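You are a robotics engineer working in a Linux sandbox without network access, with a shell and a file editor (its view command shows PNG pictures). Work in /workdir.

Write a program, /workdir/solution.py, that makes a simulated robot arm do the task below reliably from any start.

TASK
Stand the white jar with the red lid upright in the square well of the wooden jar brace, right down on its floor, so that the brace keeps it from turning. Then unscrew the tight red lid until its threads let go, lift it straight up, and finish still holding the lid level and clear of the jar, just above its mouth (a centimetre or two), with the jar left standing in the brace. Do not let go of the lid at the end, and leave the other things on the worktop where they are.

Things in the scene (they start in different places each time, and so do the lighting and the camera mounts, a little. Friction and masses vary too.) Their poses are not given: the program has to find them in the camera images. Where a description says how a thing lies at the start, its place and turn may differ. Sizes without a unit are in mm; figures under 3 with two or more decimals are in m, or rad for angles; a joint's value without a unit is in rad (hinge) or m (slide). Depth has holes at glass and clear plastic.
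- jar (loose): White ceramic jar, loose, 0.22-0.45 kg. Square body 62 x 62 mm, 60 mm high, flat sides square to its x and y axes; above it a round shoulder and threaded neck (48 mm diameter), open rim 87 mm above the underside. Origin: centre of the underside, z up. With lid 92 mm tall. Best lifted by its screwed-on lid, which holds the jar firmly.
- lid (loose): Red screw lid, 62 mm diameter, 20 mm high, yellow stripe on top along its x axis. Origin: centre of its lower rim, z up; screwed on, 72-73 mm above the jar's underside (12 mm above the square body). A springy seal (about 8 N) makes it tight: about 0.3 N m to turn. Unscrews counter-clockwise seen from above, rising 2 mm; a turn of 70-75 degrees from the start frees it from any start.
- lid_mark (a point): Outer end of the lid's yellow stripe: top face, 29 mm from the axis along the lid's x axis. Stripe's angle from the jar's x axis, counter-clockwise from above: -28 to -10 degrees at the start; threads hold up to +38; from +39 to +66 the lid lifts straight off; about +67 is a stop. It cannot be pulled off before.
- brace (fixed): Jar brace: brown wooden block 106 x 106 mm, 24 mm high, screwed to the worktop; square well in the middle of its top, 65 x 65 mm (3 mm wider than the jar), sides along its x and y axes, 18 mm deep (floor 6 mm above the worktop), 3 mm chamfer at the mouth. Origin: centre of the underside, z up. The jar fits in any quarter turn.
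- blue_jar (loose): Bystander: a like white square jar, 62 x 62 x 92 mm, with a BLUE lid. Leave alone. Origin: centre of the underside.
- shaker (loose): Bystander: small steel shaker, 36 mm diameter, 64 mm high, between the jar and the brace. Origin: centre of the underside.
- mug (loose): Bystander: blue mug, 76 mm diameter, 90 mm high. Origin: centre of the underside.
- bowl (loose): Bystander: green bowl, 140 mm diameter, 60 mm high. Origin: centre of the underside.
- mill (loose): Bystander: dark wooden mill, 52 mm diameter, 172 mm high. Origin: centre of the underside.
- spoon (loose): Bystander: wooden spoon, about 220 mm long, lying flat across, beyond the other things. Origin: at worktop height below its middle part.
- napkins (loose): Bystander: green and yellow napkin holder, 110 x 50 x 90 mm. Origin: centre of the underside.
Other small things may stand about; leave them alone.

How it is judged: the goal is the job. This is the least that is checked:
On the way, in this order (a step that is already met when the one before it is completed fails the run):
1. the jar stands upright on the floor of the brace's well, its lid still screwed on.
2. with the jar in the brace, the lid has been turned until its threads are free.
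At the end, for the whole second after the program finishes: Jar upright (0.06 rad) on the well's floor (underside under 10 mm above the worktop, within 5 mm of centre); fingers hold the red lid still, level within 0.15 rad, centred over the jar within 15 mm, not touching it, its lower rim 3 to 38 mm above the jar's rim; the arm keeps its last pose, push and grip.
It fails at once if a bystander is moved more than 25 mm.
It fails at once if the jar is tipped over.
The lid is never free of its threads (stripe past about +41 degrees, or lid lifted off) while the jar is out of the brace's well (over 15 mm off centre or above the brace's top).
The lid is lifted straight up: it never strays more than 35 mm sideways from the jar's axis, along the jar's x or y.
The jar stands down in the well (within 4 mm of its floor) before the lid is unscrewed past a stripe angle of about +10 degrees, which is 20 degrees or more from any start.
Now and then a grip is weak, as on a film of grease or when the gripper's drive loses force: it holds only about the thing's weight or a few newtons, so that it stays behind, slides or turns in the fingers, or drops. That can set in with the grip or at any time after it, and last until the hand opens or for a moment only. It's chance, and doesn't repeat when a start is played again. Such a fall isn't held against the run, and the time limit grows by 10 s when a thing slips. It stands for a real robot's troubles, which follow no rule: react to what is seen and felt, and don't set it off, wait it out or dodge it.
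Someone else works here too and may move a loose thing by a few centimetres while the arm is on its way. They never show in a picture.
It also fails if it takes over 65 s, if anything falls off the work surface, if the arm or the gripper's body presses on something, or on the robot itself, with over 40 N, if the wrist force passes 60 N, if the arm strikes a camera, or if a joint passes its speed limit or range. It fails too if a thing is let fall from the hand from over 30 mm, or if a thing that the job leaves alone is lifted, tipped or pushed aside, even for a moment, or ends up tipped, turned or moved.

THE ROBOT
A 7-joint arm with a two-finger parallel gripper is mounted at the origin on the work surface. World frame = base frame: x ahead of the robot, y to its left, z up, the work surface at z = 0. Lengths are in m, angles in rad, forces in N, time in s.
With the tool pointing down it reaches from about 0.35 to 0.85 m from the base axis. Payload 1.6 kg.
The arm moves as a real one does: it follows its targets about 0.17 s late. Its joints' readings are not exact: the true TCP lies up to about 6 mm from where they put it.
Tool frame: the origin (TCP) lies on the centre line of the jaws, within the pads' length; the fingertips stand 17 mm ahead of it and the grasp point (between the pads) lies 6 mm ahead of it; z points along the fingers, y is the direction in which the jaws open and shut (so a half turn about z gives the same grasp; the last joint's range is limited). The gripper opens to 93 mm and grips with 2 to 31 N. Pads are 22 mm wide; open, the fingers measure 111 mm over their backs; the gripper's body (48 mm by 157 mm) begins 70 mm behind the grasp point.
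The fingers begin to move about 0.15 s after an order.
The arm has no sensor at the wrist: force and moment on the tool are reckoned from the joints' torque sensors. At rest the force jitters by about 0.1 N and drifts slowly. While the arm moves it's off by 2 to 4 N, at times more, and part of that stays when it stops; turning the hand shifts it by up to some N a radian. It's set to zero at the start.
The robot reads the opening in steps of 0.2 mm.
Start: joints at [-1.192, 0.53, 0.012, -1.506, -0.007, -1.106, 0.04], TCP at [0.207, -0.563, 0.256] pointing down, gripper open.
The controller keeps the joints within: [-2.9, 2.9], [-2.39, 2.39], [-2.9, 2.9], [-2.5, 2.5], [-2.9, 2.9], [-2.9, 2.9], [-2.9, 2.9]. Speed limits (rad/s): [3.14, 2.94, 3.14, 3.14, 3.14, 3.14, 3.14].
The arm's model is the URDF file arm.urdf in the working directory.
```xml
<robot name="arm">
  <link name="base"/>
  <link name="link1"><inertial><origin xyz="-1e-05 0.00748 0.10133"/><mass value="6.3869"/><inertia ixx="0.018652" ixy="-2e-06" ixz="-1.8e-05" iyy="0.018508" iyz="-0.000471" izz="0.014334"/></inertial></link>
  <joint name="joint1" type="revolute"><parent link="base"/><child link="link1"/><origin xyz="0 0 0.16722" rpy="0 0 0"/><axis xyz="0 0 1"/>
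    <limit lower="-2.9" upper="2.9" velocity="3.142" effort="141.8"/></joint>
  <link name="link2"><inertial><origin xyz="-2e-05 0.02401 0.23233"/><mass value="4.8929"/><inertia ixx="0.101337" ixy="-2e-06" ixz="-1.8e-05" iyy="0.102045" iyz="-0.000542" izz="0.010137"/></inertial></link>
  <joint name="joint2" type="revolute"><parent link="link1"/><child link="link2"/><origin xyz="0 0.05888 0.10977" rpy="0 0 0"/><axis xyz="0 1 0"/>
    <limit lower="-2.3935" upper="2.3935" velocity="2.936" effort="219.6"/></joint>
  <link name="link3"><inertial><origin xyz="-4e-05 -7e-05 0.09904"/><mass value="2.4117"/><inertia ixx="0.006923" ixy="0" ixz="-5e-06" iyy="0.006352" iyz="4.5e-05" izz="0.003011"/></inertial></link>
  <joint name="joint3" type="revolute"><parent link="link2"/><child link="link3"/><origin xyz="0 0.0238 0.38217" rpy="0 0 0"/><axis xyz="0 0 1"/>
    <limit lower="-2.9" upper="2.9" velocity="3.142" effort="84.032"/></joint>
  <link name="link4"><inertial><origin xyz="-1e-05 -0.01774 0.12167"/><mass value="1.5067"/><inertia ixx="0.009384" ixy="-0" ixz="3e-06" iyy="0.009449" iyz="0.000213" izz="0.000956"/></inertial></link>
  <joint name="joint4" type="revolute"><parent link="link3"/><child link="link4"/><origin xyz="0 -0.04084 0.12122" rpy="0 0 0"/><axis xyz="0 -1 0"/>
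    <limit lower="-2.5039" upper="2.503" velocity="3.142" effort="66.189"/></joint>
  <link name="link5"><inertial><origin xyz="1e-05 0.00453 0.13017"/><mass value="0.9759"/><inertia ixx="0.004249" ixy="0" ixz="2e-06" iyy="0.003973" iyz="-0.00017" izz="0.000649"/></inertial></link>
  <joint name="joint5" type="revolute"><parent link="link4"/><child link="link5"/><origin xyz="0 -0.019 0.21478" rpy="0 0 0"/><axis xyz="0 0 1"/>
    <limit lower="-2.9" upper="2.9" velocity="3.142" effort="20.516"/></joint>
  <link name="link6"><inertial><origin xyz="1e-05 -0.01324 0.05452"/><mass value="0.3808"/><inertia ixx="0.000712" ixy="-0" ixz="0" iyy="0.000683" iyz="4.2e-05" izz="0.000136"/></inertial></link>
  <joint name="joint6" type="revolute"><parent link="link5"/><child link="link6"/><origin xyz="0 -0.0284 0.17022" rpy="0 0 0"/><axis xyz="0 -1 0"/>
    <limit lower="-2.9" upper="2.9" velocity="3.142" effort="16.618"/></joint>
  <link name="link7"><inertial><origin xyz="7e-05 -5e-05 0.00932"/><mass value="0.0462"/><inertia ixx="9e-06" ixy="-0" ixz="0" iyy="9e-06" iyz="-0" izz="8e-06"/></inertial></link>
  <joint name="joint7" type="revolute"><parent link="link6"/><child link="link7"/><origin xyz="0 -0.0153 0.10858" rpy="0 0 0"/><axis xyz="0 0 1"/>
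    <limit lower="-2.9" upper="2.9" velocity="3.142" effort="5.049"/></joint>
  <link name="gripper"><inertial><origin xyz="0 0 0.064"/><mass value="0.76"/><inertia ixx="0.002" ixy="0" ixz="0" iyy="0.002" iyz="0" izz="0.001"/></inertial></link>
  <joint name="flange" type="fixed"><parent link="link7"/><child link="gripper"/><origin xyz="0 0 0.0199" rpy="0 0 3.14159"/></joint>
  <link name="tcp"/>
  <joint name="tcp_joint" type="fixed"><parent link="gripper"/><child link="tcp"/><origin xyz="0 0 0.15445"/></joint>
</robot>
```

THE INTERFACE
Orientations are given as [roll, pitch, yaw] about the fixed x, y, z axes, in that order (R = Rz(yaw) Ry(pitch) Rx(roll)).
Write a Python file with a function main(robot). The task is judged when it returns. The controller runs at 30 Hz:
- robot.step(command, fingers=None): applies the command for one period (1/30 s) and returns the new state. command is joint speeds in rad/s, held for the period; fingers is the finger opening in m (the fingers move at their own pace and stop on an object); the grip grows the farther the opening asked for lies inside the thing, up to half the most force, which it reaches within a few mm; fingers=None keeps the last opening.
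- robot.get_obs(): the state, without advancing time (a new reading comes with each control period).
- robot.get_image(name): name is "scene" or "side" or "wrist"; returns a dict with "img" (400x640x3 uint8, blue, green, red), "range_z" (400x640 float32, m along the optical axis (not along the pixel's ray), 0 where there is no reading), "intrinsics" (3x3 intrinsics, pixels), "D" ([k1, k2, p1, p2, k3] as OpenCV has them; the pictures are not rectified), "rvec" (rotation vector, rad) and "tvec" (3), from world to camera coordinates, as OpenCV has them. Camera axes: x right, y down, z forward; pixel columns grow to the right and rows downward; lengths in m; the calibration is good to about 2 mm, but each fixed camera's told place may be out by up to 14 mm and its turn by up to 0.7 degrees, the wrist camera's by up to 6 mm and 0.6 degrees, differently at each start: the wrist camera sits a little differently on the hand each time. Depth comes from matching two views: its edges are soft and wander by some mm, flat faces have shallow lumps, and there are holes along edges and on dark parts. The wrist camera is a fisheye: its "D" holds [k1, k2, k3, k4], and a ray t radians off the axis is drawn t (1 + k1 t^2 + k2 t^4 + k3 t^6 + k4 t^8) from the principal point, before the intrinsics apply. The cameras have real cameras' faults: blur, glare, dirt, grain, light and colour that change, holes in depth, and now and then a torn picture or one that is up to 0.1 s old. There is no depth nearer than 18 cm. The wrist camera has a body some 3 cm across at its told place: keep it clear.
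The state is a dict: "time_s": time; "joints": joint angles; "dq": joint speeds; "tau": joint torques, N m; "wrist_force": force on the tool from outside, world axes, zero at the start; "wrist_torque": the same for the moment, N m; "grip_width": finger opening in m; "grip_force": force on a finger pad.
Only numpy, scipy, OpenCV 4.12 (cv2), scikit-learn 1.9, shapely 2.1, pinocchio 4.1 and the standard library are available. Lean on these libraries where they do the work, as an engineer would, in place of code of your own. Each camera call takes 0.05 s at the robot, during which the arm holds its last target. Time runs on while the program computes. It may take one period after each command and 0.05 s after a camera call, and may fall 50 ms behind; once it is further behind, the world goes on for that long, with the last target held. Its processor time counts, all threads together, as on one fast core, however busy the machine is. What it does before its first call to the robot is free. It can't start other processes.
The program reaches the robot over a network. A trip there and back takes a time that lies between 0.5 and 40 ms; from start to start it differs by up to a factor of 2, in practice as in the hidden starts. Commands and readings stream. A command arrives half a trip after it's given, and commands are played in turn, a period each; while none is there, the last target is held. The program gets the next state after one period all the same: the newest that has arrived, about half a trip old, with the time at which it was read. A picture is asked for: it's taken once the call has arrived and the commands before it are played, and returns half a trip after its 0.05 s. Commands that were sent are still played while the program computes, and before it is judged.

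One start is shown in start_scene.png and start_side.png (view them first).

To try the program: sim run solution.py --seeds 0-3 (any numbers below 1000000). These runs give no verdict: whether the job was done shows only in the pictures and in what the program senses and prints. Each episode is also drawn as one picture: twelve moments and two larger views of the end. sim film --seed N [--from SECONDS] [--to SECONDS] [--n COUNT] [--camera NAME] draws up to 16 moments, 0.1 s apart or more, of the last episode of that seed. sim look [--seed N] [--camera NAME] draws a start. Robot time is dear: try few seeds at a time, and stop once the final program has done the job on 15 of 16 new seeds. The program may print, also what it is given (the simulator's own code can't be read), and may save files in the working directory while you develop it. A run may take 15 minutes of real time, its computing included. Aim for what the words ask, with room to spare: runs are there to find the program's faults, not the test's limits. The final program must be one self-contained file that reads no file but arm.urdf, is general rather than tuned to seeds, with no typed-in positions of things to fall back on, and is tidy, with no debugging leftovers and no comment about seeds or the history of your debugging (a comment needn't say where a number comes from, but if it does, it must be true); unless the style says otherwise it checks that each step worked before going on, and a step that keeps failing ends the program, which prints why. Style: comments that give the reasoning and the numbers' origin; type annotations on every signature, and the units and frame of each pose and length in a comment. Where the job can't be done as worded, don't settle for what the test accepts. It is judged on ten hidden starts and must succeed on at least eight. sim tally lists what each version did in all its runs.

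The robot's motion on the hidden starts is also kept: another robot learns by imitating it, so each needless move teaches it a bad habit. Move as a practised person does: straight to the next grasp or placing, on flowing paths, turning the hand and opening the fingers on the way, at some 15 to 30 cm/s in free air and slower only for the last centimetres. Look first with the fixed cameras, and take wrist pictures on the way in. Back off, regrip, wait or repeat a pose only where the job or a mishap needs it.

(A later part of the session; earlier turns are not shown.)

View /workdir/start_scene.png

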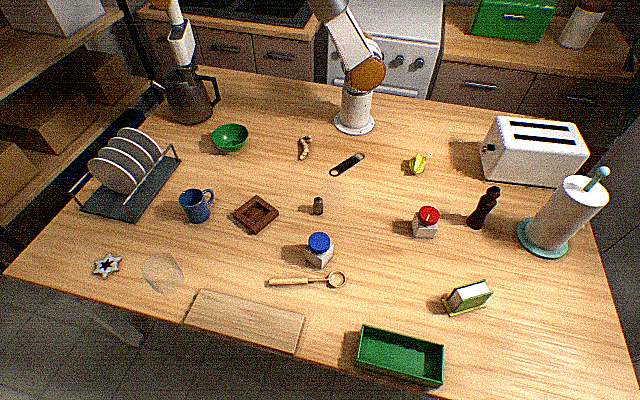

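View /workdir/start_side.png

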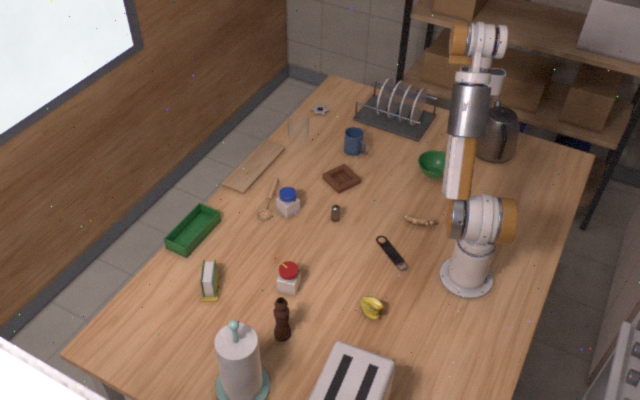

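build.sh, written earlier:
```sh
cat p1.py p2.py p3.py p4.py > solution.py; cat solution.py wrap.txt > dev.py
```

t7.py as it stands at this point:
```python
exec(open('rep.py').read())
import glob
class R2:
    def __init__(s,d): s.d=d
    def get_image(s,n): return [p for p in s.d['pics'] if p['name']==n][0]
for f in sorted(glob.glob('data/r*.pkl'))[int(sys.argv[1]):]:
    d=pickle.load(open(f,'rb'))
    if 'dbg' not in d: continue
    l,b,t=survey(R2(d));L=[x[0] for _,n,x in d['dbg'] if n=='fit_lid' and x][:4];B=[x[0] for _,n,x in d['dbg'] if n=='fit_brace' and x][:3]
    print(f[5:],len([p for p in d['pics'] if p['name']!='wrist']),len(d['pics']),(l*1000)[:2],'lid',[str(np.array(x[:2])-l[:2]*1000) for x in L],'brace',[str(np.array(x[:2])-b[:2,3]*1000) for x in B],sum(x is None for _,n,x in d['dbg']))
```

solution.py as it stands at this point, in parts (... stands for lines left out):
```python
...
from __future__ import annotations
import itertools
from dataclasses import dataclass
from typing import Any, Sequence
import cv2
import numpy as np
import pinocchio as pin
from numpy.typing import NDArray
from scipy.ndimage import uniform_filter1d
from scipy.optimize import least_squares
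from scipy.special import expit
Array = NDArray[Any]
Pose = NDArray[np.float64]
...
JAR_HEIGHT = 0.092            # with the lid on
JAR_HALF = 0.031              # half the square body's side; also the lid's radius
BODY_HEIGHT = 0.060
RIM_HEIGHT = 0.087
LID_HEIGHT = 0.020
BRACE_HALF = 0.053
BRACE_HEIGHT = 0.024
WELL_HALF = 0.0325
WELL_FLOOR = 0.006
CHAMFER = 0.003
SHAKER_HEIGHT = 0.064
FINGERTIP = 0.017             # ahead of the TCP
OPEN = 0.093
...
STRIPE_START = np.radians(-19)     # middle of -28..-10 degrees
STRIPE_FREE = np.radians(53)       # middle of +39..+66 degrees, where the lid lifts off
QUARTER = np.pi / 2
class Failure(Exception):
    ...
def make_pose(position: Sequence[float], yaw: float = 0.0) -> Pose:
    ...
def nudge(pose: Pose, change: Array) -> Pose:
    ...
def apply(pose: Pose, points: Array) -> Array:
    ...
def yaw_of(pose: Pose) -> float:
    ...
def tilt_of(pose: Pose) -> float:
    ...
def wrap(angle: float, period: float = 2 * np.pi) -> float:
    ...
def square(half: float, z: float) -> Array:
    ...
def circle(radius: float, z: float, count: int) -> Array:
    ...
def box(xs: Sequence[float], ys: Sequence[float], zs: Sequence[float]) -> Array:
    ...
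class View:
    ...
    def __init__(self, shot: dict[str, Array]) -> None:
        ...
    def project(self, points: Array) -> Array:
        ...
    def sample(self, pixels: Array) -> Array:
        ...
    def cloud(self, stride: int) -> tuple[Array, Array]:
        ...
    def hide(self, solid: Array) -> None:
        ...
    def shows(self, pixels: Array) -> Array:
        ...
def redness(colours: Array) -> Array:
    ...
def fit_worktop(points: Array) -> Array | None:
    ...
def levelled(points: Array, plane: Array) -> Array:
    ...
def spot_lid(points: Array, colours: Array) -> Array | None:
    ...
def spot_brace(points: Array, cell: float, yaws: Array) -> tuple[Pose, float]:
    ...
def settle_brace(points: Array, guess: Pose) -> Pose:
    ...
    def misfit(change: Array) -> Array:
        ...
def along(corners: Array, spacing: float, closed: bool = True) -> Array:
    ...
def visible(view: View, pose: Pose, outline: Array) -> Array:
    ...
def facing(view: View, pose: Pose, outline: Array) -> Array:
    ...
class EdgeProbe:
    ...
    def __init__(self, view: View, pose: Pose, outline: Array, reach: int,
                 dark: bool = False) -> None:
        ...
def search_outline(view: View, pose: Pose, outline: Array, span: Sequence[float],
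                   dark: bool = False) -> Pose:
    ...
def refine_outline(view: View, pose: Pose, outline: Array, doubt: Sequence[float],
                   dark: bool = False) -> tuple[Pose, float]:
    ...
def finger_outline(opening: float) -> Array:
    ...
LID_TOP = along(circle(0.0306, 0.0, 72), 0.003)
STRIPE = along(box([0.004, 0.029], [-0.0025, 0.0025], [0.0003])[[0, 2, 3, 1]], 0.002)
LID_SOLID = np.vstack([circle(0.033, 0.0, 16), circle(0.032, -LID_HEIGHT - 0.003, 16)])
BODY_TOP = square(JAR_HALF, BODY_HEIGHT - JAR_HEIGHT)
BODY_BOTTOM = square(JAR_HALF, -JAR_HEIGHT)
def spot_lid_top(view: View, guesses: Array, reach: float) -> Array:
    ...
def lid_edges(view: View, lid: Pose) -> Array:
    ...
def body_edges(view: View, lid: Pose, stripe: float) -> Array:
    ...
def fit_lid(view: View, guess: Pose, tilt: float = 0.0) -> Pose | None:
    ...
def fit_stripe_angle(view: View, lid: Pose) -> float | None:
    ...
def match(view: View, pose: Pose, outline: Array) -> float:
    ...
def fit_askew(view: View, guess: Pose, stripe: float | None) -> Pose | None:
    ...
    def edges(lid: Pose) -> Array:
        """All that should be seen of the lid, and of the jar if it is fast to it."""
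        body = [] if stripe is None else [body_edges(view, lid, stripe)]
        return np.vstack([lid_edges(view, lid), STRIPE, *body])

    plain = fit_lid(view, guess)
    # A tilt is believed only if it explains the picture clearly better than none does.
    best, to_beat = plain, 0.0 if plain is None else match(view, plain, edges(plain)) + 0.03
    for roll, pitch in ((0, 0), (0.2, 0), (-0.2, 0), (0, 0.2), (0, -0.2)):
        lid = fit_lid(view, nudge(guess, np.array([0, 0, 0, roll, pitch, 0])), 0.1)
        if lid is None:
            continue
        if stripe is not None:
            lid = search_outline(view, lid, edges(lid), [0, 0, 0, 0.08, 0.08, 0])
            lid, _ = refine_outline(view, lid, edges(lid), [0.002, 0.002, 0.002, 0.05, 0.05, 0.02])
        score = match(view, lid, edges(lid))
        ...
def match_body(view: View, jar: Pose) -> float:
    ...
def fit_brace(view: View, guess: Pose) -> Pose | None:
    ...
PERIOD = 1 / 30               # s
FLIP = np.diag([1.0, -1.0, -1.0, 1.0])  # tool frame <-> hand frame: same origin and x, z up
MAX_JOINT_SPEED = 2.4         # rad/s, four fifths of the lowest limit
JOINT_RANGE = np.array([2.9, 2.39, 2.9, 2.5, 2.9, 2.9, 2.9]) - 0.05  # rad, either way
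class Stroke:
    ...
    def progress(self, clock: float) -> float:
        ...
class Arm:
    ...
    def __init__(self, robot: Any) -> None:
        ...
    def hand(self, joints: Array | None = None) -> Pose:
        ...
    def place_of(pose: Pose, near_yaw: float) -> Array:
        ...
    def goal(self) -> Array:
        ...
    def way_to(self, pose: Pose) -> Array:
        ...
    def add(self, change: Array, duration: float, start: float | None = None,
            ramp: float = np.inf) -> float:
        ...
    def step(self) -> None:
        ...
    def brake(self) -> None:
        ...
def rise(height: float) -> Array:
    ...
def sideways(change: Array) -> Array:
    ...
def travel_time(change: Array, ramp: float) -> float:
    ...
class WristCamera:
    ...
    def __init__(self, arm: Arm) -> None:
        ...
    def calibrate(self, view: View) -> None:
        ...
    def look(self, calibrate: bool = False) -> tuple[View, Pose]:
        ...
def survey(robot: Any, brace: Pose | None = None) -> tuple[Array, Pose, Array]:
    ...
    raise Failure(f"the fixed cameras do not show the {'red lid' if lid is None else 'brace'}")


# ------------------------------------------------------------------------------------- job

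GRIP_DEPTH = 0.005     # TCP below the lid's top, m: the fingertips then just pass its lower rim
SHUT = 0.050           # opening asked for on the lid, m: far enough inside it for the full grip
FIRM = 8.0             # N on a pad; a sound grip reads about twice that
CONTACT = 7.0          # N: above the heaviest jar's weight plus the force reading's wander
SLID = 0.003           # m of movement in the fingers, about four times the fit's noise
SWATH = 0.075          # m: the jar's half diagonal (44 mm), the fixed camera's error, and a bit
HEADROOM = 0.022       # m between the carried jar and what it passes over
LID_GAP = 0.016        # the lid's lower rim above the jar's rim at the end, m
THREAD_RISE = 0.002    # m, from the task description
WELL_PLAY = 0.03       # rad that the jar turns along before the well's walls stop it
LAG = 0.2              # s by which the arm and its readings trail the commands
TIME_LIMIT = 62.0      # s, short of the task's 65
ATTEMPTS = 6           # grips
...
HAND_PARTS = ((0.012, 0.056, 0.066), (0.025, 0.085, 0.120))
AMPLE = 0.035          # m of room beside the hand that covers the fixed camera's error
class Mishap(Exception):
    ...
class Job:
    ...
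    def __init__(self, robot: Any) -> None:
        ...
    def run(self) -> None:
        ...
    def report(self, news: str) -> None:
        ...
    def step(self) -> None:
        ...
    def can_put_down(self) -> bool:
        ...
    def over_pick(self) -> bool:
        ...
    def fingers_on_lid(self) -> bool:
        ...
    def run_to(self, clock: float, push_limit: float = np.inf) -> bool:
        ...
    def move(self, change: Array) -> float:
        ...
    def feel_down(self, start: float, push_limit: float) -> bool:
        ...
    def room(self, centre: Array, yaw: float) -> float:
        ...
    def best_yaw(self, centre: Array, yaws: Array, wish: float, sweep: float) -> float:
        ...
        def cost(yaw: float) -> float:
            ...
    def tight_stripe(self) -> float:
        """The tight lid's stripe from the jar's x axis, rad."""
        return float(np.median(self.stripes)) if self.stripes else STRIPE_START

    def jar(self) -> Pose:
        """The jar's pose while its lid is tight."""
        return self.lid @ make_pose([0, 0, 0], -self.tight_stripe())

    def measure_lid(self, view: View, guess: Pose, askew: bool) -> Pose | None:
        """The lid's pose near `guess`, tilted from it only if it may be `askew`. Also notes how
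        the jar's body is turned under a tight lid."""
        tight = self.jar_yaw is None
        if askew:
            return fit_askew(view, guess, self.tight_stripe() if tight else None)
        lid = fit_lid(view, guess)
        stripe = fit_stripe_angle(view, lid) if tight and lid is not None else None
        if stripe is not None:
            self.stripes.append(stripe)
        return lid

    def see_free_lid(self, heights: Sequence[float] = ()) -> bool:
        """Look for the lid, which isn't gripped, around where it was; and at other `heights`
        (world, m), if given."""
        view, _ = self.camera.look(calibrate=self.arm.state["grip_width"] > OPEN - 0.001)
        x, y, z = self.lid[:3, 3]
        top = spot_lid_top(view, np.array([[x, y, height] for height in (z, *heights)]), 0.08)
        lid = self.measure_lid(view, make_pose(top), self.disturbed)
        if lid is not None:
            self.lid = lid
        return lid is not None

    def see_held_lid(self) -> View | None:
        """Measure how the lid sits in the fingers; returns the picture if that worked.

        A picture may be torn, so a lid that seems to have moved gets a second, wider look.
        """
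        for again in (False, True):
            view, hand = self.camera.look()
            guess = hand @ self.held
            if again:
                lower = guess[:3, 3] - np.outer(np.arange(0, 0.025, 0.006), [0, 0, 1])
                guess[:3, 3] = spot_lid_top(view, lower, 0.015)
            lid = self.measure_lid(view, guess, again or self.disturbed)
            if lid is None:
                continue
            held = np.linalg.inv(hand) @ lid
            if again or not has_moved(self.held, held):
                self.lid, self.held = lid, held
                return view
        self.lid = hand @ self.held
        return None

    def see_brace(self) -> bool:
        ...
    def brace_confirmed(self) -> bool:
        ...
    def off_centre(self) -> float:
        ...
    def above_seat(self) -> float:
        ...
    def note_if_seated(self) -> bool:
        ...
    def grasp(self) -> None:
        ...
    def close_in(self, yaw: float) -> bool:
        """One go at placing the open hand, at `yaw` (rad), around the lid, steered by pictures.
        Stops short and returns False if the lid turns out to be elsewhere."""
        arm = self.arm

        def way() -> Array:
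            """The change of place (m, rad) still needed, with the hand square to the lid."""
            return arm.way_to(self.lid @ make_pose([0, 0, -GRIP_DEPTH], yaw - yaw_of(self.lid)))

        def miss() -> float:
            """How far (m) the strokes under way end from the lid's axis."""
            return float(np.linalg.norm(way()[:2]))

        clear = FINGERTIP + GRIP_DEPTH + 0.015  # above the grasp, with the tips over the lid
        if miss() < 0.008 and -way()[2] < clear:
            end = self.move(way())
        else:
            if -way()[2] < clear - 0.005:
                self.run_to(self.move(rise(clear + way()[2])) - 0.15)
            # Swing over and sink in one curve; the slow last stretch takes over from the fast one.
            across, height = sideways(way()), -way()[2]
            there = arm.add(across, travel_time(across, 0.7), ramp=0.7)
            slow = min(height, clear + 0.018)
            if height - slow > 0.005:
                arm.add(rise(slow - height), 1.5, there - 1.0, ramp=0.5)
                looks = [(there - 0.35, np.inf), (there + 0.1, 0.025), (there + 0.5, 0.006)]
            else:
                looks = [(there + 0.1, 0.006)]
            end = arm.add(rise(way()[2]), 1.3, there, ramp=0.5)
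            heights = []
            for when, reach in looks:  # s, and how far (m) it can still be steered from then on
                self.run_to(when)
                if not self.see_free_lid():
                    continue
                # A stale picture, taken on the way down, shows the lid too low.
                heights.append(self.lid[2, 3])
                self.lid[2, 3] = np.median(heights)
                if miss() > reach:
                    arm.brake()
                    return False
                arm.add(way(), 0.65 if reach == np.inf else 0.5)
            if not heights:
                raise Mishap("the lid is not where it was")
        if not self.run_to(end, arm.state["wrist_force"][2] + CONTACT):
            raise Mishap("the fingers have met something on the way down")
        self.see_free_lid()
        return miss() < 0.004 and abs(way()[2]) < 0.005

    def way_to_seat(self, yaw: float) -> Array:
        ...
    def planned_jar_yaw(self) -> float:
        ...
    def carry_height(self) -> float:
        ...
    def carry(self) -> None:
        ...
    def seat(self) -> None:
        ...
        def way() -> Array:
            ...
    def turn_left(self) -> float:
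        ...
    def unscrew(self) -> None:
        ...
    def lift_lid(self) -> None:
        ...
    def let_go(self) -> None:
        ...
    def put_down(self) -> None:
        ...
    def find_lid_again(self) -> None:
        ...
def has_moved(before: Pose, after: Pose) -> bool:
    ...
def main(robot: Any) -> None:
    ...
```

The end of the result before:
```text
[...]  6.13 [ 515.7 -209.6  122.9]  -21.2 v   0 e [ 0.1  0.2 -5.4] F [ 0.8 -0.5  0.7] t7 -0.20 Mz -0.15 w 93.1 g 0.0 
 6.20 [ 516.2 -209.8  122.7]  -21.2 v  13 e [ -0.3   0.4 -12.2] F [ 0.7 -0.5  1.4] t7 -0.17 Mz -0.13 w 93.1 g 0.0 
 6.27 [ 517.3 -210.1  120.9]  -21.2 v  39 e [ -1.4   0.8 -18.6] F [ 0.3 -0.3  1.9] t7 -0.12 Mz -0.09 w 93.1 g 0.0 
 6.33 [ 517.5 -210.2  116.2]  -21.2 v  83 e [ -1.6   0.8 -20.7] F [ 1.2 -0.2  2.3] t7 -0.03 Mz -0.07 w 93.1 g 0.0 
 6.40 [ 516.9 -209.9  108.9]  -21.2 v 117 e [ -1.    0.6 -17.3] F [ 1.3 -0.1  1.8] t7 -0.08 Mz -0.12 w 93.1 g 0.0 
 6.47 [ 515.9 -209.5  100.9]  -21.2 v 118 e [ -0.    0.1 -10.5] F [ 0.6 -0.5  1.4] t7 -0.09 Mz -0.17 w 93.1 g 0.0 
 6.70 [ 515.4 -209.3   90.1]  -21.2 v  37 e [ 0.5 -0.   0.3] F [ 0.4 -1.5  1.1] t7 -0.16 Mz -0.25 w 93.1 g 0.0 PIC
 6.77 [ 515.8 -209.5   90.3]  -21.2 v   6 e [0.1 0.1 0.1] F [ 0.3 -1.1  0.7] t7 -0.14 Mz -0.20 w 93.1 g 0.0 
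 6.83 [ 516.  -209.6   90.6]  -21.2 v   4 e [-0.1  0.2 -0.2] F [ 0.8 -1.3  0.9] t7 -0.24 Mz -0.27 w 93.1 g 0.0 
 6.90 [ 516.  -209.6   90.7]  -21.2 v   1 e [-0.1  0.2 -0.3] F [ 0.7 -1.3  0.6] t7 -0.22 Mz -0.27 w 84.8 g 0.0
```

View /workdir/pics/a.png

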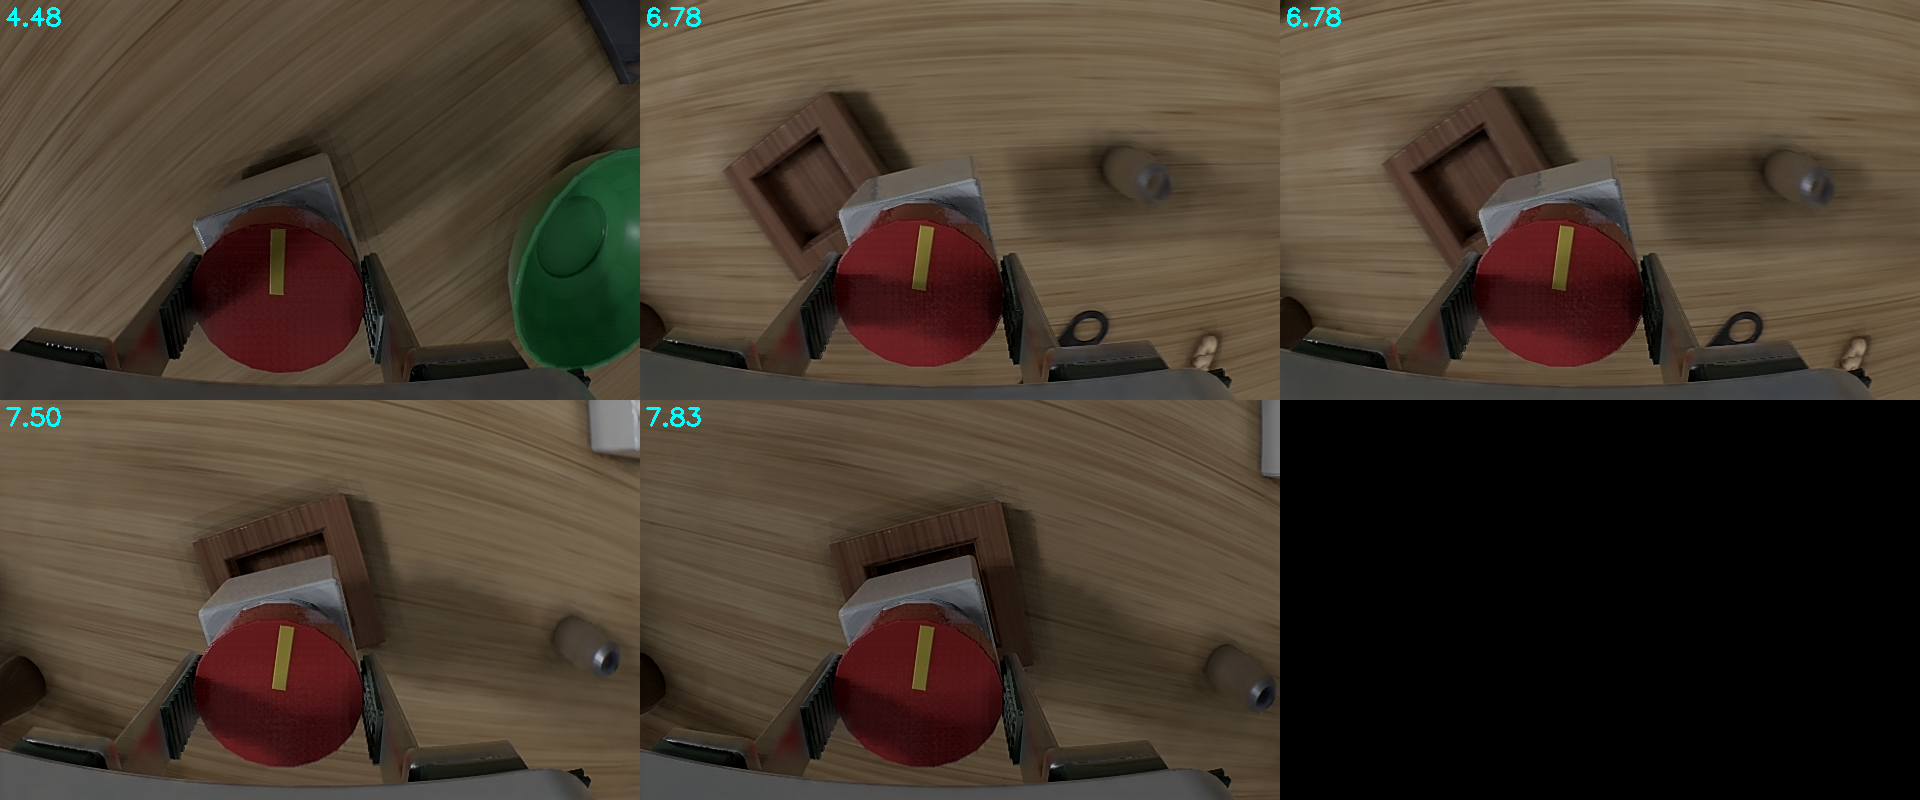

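```bash
cd /workdir; python3 - <<'E'
import glob,pickle,numpy as np
for f in sorted(glob.glob('data/r*.pkl')):
    L=pickle.load(open(f,'rb'))['log'];g=np.array([o['grip_force'] for o in L if o['f']<.06 and abs(o['grip_width']-.0615)<.003 and o['grip_force']>0])
    print(f[6:-4],np.median(g).round(1),np.sort(g)[[0,2,5]].round(1),(g<13).sum(),end=' | ')
def edit(f,pairs):
    s=open(f).read()
    for a,b in pairs:
        assert a in s,a
        s=s.replace(a,b)
    open(f,'w').write(s)
edit('p4.py',[('''askew: bool) -> Pose | None:
        """The lid's pose near `guess`, tilted from it only if it may be `askew`. Also notes how
        the jar's body is turned under a tight lid."""''','''askew: bool) -> tuple[Pose | None, bool]:
        """The lid's pose near `guess`, tilted from it only if it may be `askew`, and whether the
        jar's body bears it out. Also notes how that body is turned under a tight lid."""'''),
("if tight else None)\n","if tight else None), False\n"),
('''        if stripe is not None:
            self.stripes.append(stripe)
        return lid
''','''        if stripe is None:
            return lid, False
        self.stripes.append(stripe)
        return lid, abs(stripe - self.tight_stripe()) < 0.03
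'''),
("lid = self.measure_lid(view, make_pose(top)","lid, _ = self.measure_lid(view, make_pose(top)"),
("lid = self.measure_lid(view, guess,","lid, borne_out = self.measure_lid(view, guess,"),
("if again or not has_moved","if again or borne_out or not has_moved"),
("A picture may be torn, so a lid that seems to have moved gets a second, wider look.","A picture may be torn, so a lid that only seems to have moved gets a second, wider look."),
("FIRM = 8.0             # N on a pad; a sound grip reads about twice that","FIRM = 11.0            # N on a pad; a sound grip reads 15 or more"),
("            end = self.move(way())\n","            end = arm.add(way(), travel_time(way(), 0.6) + 10 * abs(way()[2]))\n"),
])
E
sh build.sh; awk 'length>100{print FILENAME": "FNR": "length}' solution.py
```

```text
14074508 18.5 [18.4 18.4 18.4] 0 | 14345256 15.5 [15.5 15.5 15.5] 0 | 14345570 15.5 [15.5 15.5 15.5] 0 | 14346144 15.5 [15.5 15.5 15.5] 0 | 14695166 8.7 [2.6 2.6 3.5] 7 | 14695425 5.3 [3.3 3.3 3.7] 7 | 14699459 15.5 [15.5 15.5 15.5] 0 | 14699632 15.5 [15.5 15.5 15.5] 0 | 14816484 15.5 [15.5 15.5 15.5] 0 | 14816537 15.5 [15.5 15.5 15.5] 0 | 14817567 15.5 [15.5 15.5 15.5] 0 | 14818072 15.5 [15.5 15.5 15.5] 0 | 14871730 15.5 [3.7 3.7 3.7] 20 | 14910008 15.5 [ 0.   2.4 15.5] 3 | 14919201 15.5 [0.5 0.5 0.7] 7 | 14924057 15.5 [15.5 15.5 15.5] 0 | 14924979 15.5 [0.  0.1 0.7] 17 | 14998387 15.5 [ 0.   2.4 15.5] 3 | 14998973 15.5 [2.4 2.4 2.4] 59 | 15000346 15.5 [ 3.4  3.8 15.5] 4 | 15005461 15.5 [2. 2. 2.] 18 | 15166619 15.5 [15.5 15.5 15.5] 0 | 15168309 15.5 [15.5 15.5 15.5] 0 | 15172046 15.5 [11.6 15.5 15.5] 1 | 15179936 15.5 [8.4 8.4 9.3] 7 |
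```

```bash
cd /workdir; sim run solution.py --seeds 100-103 | grep -v drawn; sim run solution.py --seeds 104-107 | grep -v drawn
```

```text
seed 100: ran (14.89 s, 0.1 s of it while the program computed)
  peaks (forces smoothed over 0.04 s; joint_speed as a share of its limit): {'wrist_N': 7.78, 'joint_speed': 0.32}
  printed:
      6.0 s: gripped the lid
     10.5 s: the jar stands in the well, 0.1 mm off centre and -0.0 mm from its floor
     12.4 s: the threads are free, with the stripe at +54 degrees
     13.6 s: done: the lid is held 15 mm above the jar's rim, 0.5 mm off centre
seed 101: ran (14.25 s, 0.12 s of it while the program computed)
  peaks (forces smoothed over 0.04 s; joint_speed as a share of its limit): {'wrist_N': 7.44, 'joint_speed': 0.32}
  printed:
      4.6 s: gripped the lid
      9.8 s: the jar stands in the well, 0.6 mm off centre and -0.4 mm from its floor
     11.8 s: the threads are free, with the stripe at +52 degrees
     12.9 s: done: the lid is held 16 mm above the jar's rim, 0.7 mm off centre
seed 102: ran (16.15 s, 0.27 s of it while the program computed)
  peaks (forces smoothed over 0.04 s; joint_speed as a share of its limit): {'wrist_N': 7.73, 'joint_speed': 0.32}
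  printed:
      5.8 s: gripped the lid
     10.2 s: the jar stands in the well, 0.2 mm off centre and +1.0 mm from its floor
     10.2 s: the lid has slid in the fingers; taking a new grip
     11.8 s: gripped the lid
     13.7 s: the threads are free, with the stripe at +53 degrees
     14.8 s: done: the lid is held 16 mm above the jar's rim, 0.8 mm off centre
seed 103: ran (13.81 s, 0.1 s of it while the program computed)
  peaks (forces smoothed over 0.04 s; joint_speed as a share of its limit): {'wrist_N': 5.84, 'joint_speed': 0.32}
  printed:
      4.0 s: gripped the lid
      9.4 s: the jar stands in the well, 0.8 mm off centre and +0.0 mm from its floor
     11.3 s: the threads are free, with the stripe at +53 degrees
     12.5 s: done: the lid is held 16 mm above the jar's rim, 0.3 mm off centre
4 run
seed 104: ran (14.01 s, 0.1 s of it while the program computed)
  peaks (forces smoothed over 0.04 s; joint_speed as a share of its limit): {'wrist_N': 7.67, 'joint_speed': 0.38}
  printed:
      5.6 s: gripped the lid
      9.6 s: the jar stands in the well, 0.2 mm off centre and +0.0 mm from its floor
     11.5 s: the threads are free, with the stripe at +52 degrees
     12.7 s: done: the lid is held 16 mm above the jar's rim, 0.4 mm off centre
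seed 105: ran (16.32 s, 0.12 s of it while the program computed)
  peaks (forces smoothed over 0.04 s; joint_speed as a share of its limit): {'wrist_N': 7.55, 'joint_speed': 0.33}
  printed:
      6.1 s: gripped the lid
     11.8 s: the jar stands in the well, 0.1 mm off centre and +0.1 mm from its floor
     13.8 s: the threads are free, with the stripe at +52 degrees
     15.0 s: done: the lid is held 16 mm above the jar's rim, 0.5 mm off centre
seed 106: ran (13.47 s, 0.12 s of it while the program computed)
  peaks (forces smoothed over 0.04 s; joint_speed as a share of its limit): {'wrist_N': 6.76, 'joint_speed': 0.32}
  printed:
      4.5 s: gripped the lid
      9.2 s: the jar stands in the well, 0.2 mm off centre and +0.2 mm from its floor
     11.0 s: the threads are free, with the stripe at +52 degrees
     12.2 s: done: the lid is held 16 mm above the jar's rim, 0.3 mm off centre
seed 107: ran (15.2 s, 0.11 s of it while the program computed)
  peaks (forces smoothed over 0.04 s; joint_speed as a share of its limit): {'wrist_N': 7.72, 'joint_speed': 0.32}
  printed:
      5.8 s: gripped the lid
     10.6 s: the jar stands in the well, 0.2 mm off centre and -0.2 mm from its floor
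     12.7 s: the threads are free, with the stripe at +53 degrees
     13.9 s: done: the lid is held 16 mm above the jar's rim, 0.8 mm off centre
4 run
```

```bash
cd /workdir; sim run solution.py --seeds 108-111 | grep -v drawn; sim run solution.py --seeds 112-115 | grep -v drawn; sim tally | tail -8
python3 - <<'E'
import glob,cv2,numpy as np
t=[]
for s in range(100,116):
    f=glob.glob(f'/workdir/pics/film_*_{s}.png')[-1];I=cv2.imread(f)
    a=np.hstack([I[800:1080,150:430],cv2.resize(I[740:1020,740:1020],(280,280))]);t.append(cv2.putText(a,str(s),(5,22),0,.8,(255,255,0),2))
cv2.imwrite('/workdir/pics/a.png',np.vstack([np.hstack(t[i:i+4]) for i in range(0,16,4)]))
E
```

View /workdir/pics/a.png

```text
seed 108: ran (15.59 s, 0.12 s of it while the program computed)
  peaks (forces smoothed over 0.04 s; joint_speed as a share of its limit): {'wrist_N': 5.93, 'joint_speed': 0.32}
  printed:
      6.1 s: gripped the lid
     11.1 s: the jar stands in the well, 0.0 mm off centre and +0.2 mm from its floor
     13.1 s: the threads are free, with the stripe at +53 degrees
     14.3 s: done: the lid is held 16 mm above the jar's rim, 0.6 mm off centre
seed 109: ran (14.63 s, 0.12 s of it while the program computed)
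  peaks (forces smoothed over 0.04 s; joint_speed as a share of its limit): {'wrist_N': 7.46, 'joint_speed': 0.32}
  printed:
      4.9 s: gripped the lid
     10.3 s: the jar stands in the well, 0.3 mm off centre and -1.0 mm from its floor
     12.2 s: the threads are free, with the stripe at +52 degrees
     13.3 s: done: the lid is held 16 mm above the jar's rim, 0.4 mm off centre
seed 110: ran (14.47 s, 0.1 s of it while the program computed)
  peaks (forces smoothed over 0.04 s; joint_speed as a share of its limit): {'wrist_N': 5.84, 'joint_speed': 0.32}
  printed:
      5.0 s: gripped the lid
      9.9 s: the jar stands in the well, 0.5 mm off centre and -0.1 mm from its floor
     12.0 s: the threads are free, with the stripe at +53 degrees
     13.2 s: done: the lid is held 15 mm above the jar's rim, 0.3 mm off centre
seed 111: ran (14.37 s, 0.12 s of it while the program computed)
  peaks (forces smoothed over 0.04 s; joint_speed as a share of its limit): {'wrist_N': 5.26, 'joint_speed': 0.32}
  printed:
      5.3 s: gripped the lid
      9.8 s: the jar stands in the well, 0.4 mm off centre and -0.2 mm from its floor
     11.9 s: the threads are free, with the stripe at +52 degrees
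     13.1 s: done: the lid is held 15 mm above the jar's rim, 0.3 mm off centre
4 run
seed 112: ran (14.89 s, 0.12 s of it while the program computed)
  peaks (forces smoothed over 0.04 s; joint_speed as a share of its limit): {'wrist_N': 7.95, 'joint_speed': 0.33}
  printed:
      5.9 s: gripped the lid
     10.6 s: the jar stands in the well, 0.1 mm off centre and -0.1 mm from its floor
     12.4 s: the threads are free, with the stripe at +53 degrees
     13.6 s: done: the lid is held 15 mm above the jar's rim, 0.1 mm off centre
seed 113: ran (14.87 s, 0.12 s of it while the program computed)
  peaks (forces smoothed over 0.04 s; joint_speed as a share of its limit): {'wrist_N': 7.71, 'joint_speed': 0.32}
  printed:
      5.8 s: gripped the lid
     10.4 s: the jar stands in the well, 0.2 mm off centre and +0.7 mm from its floor
     12.4 s: the threads are free, with the stripe at +53 degrees
     13.6 s: done: the lid is held 16 mm above the jar's rim, 0.4 mm off centre
seed 114: ran (13.36 s, 0.09 s of it while the program computed)
  peaks (forces smoothed over 0.04 s; joint_speed as a share of its limit): {'wrist_N': 7.27, 'joint_speed': 0.32}
  printed:
      4.6 s: gripped the lid
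      8.9 s: the jar stands in the well, 0.3 mm off centre and -0.5 mm from its floor
     10.9 s: the threads are free, with the stripe at +52 degrees
     12.1 s: done: the lid is held 16 mm above the jar's rim, 0.6 mm off centre
seed 115: ran (13.84 s, 0.11 s of it while the program computed)
  peaks (forces smoothed over 0.04 s; joint_speed as a share of its limit): {'wrist_N': 7.33, 'joint_speed': 0.32}
  printed:
      4.6 s: gripped the lid
      9.4 s: the jar stands in the well, 0.1 mm off centre and -0.9 mm from its floor
     11.4 s: the threads are free, with the stripe at +52 degrees
     12.5 s: done: the lid is held 16 mm above the jar's rim, 0.6 mm off centre
4 run
version 10, inj_E.py: 1 runs, on seeds 15; peak wrist force 7 N, highest fall 10 mm, largest shift of a thing to be left alone 0 mm
version 11, inj_D.py: 1 runs, on seeds 14; peak wrist force 8 N, highest fall 1 mm, largest shift of a thing to be left alone 0 mm
version 12, inj_C.py: 1 runs, on seeds 13; peak wrist force 7 N, highest fall 68 mm, largest shift of a thing to be left alone 0 mm
version 13, inj_F.py: 1 runs, on seeds 16; peak wrist force 7 N, highest fall 1 mm, largest shift of a thing to be left alone 0 mm
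version 14, inj_G.py: 1 runs, on seeds 17; peak wrist force 18 N, highest fall 1 mm, largest shift of a thing to be left alone 0 mm
version 15, inj_H.py: 1 runs, on seeds 18; peak wrist force 7 N, highest fall 1 mm, largest shift of a thing to be left alone 0 mm
version 16, dev.py: 4 runs, on seeds 20-23; peak wrist force 8 N, highest fall 1 mm, largest shift of a thing to be left alone 0 mm
version 17, solution.py as it stands: 16 runs, on seeds 100-115; peak wrist force 8 N, highest fall 1 mm, largest shift of a thing to be left alone 0 mm
```

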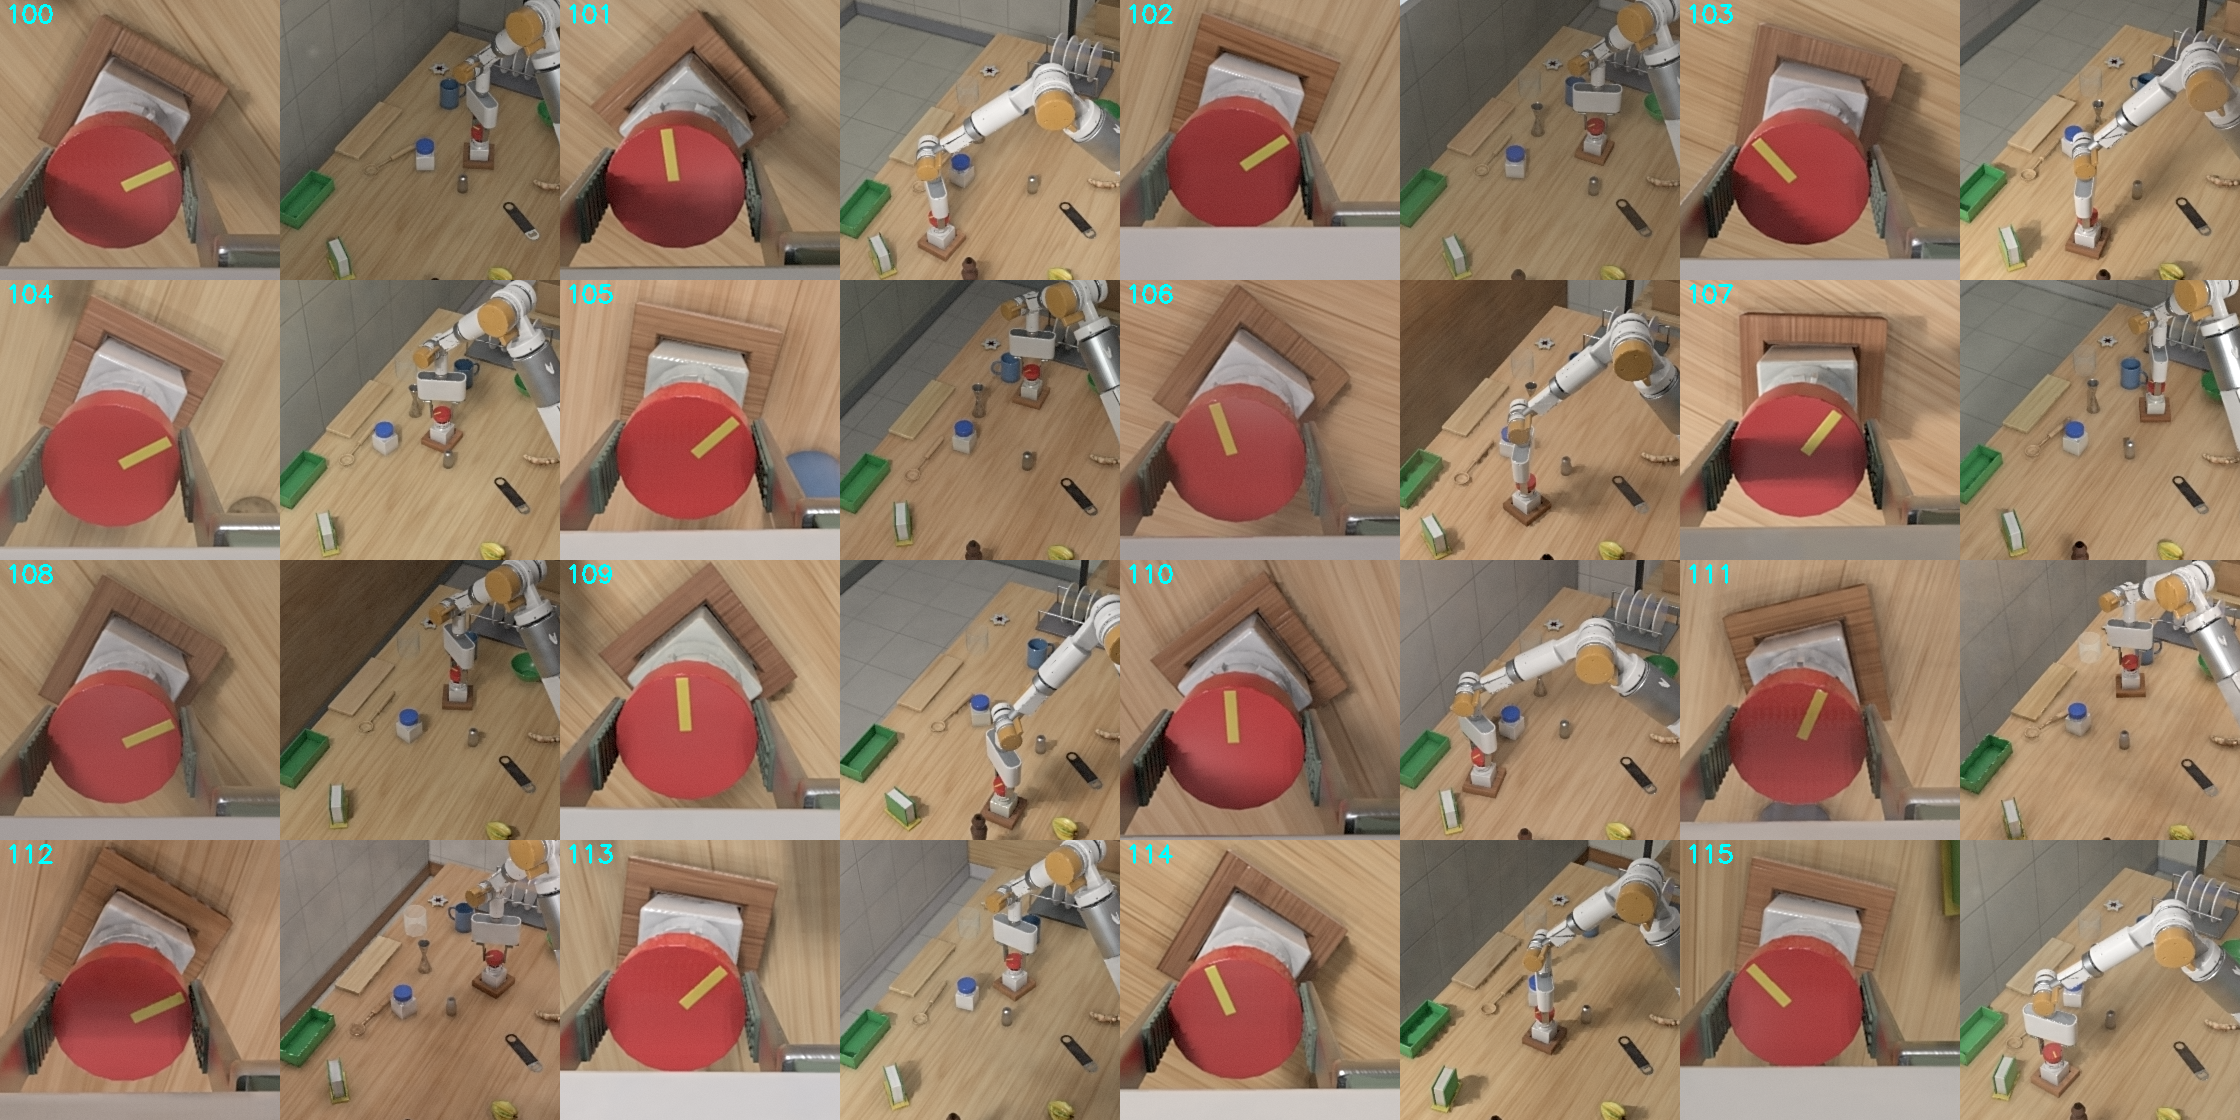

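```bash
cd /workdir; python3 - <<'E'
import ast,re
s=open('solution.py').read();t=ast.parse(s)
for n in ast.walk(t):
    if isinstance(n,ast.Lambda):print('lambda',n.lineno)
    if isinstance(n,ast.FunctionDef):
        if n.returns is None or any(a.annotation is None and a.arg!='self' for a in n.args.args):print('unannotated',n.name)
        if len(re.findall(r'\b'+n.name+r'\b',s))<2 and n.name!='main':print('unused',n.name)
for c in re.findall(r'^([A-Z_]+) =',s,re.M):
    if len(re.findall(r'\b'+c+r'\b',s))<2:print('unused',c)
print(re.findall(r'(?i)seed|debug|pickle|open\(',s),len(s.splitlines()))
E
mkdir -p /tmp/devfiles; mv an*.py cap*.py t[0-9].py p[1-4].py inj* dev.py dbg.py lib0.py plot.py rep.py salv.py show.py build.sh wrap.txt o[1-4] data /tmp/devfiles/; rm -rf __pycache__; ls; sim tally
```

```text
[] 1220
arm.urdf
pics
solution.py
start_scene.png
start_side.png
versions 1-5: 20 runs
version 6, dev.py: 4 runs, on seeds 8-11; peak wrist force 8 N, highest fall 1 mm, largest shift of a thing to be left alone 0 mm
version 7, inj_A.py: 1 runs, on seeds 12; peak wrist force 8 N, highest fall 1 mm, largest shift of a thing to be left alone 0 mm
version 8, inj_C.py: 1 runs, on seeds 13; peak wrist force 4 N, highest fall 58 mm, largest shift of a thing to be left alone 0 mm
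version 9, inj_B.py: 1 runs, on seeds 12; peak wrist force 8 N, highest fall 1 mm, largest shift of a thing to be left alone 0 mm
version 10, inj_E.py: 1 runs, on seeds 15; peak wrist force 7 N, highest fall 10 mm, largest shift of a thing to be left alone 0 mm
version 11, inj_D.py: 1 runs, on seeds 14; peak wrist force 8 N, highest fall 1 mm, largest shift of a thing to be left alone 0 mm
version 12, inj_C.py: 1 runs, on seeds 13; peak wrist force 7 N, highest fall 68 mm, largest shift of a thing to be left alone 0 mm
version 13, inj_F.py: 1 runs, on seeds 16; peak wrist force 7 N, highest fall 1 mm, largest shift of a thing to be left alone 0 mm
version 14, inj_G.py: 1 runs, on seeds 17; peak wrist force 18 N, highest fall 1 mm, largest shift of a thing to be left alone 0 mm
version 15, inj_H.py: 1 runs, on seeds 18; peak wrist force 7 N, highest fall 1 mm, largest shift of a thing to be left alone 0 mm
version 16, dev.py: 4 runs, on seeds 20-23; peak wrist force 8 N, highest fall 1 mm, largest shift of a thing to be left alone 0 mm
version 17, solution.py as it stands: 16 runs, on seeds 100-115; peak wrist force 8 N, highest fall 1 mm, largest shift of a thing to be left alone 0 mm
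```

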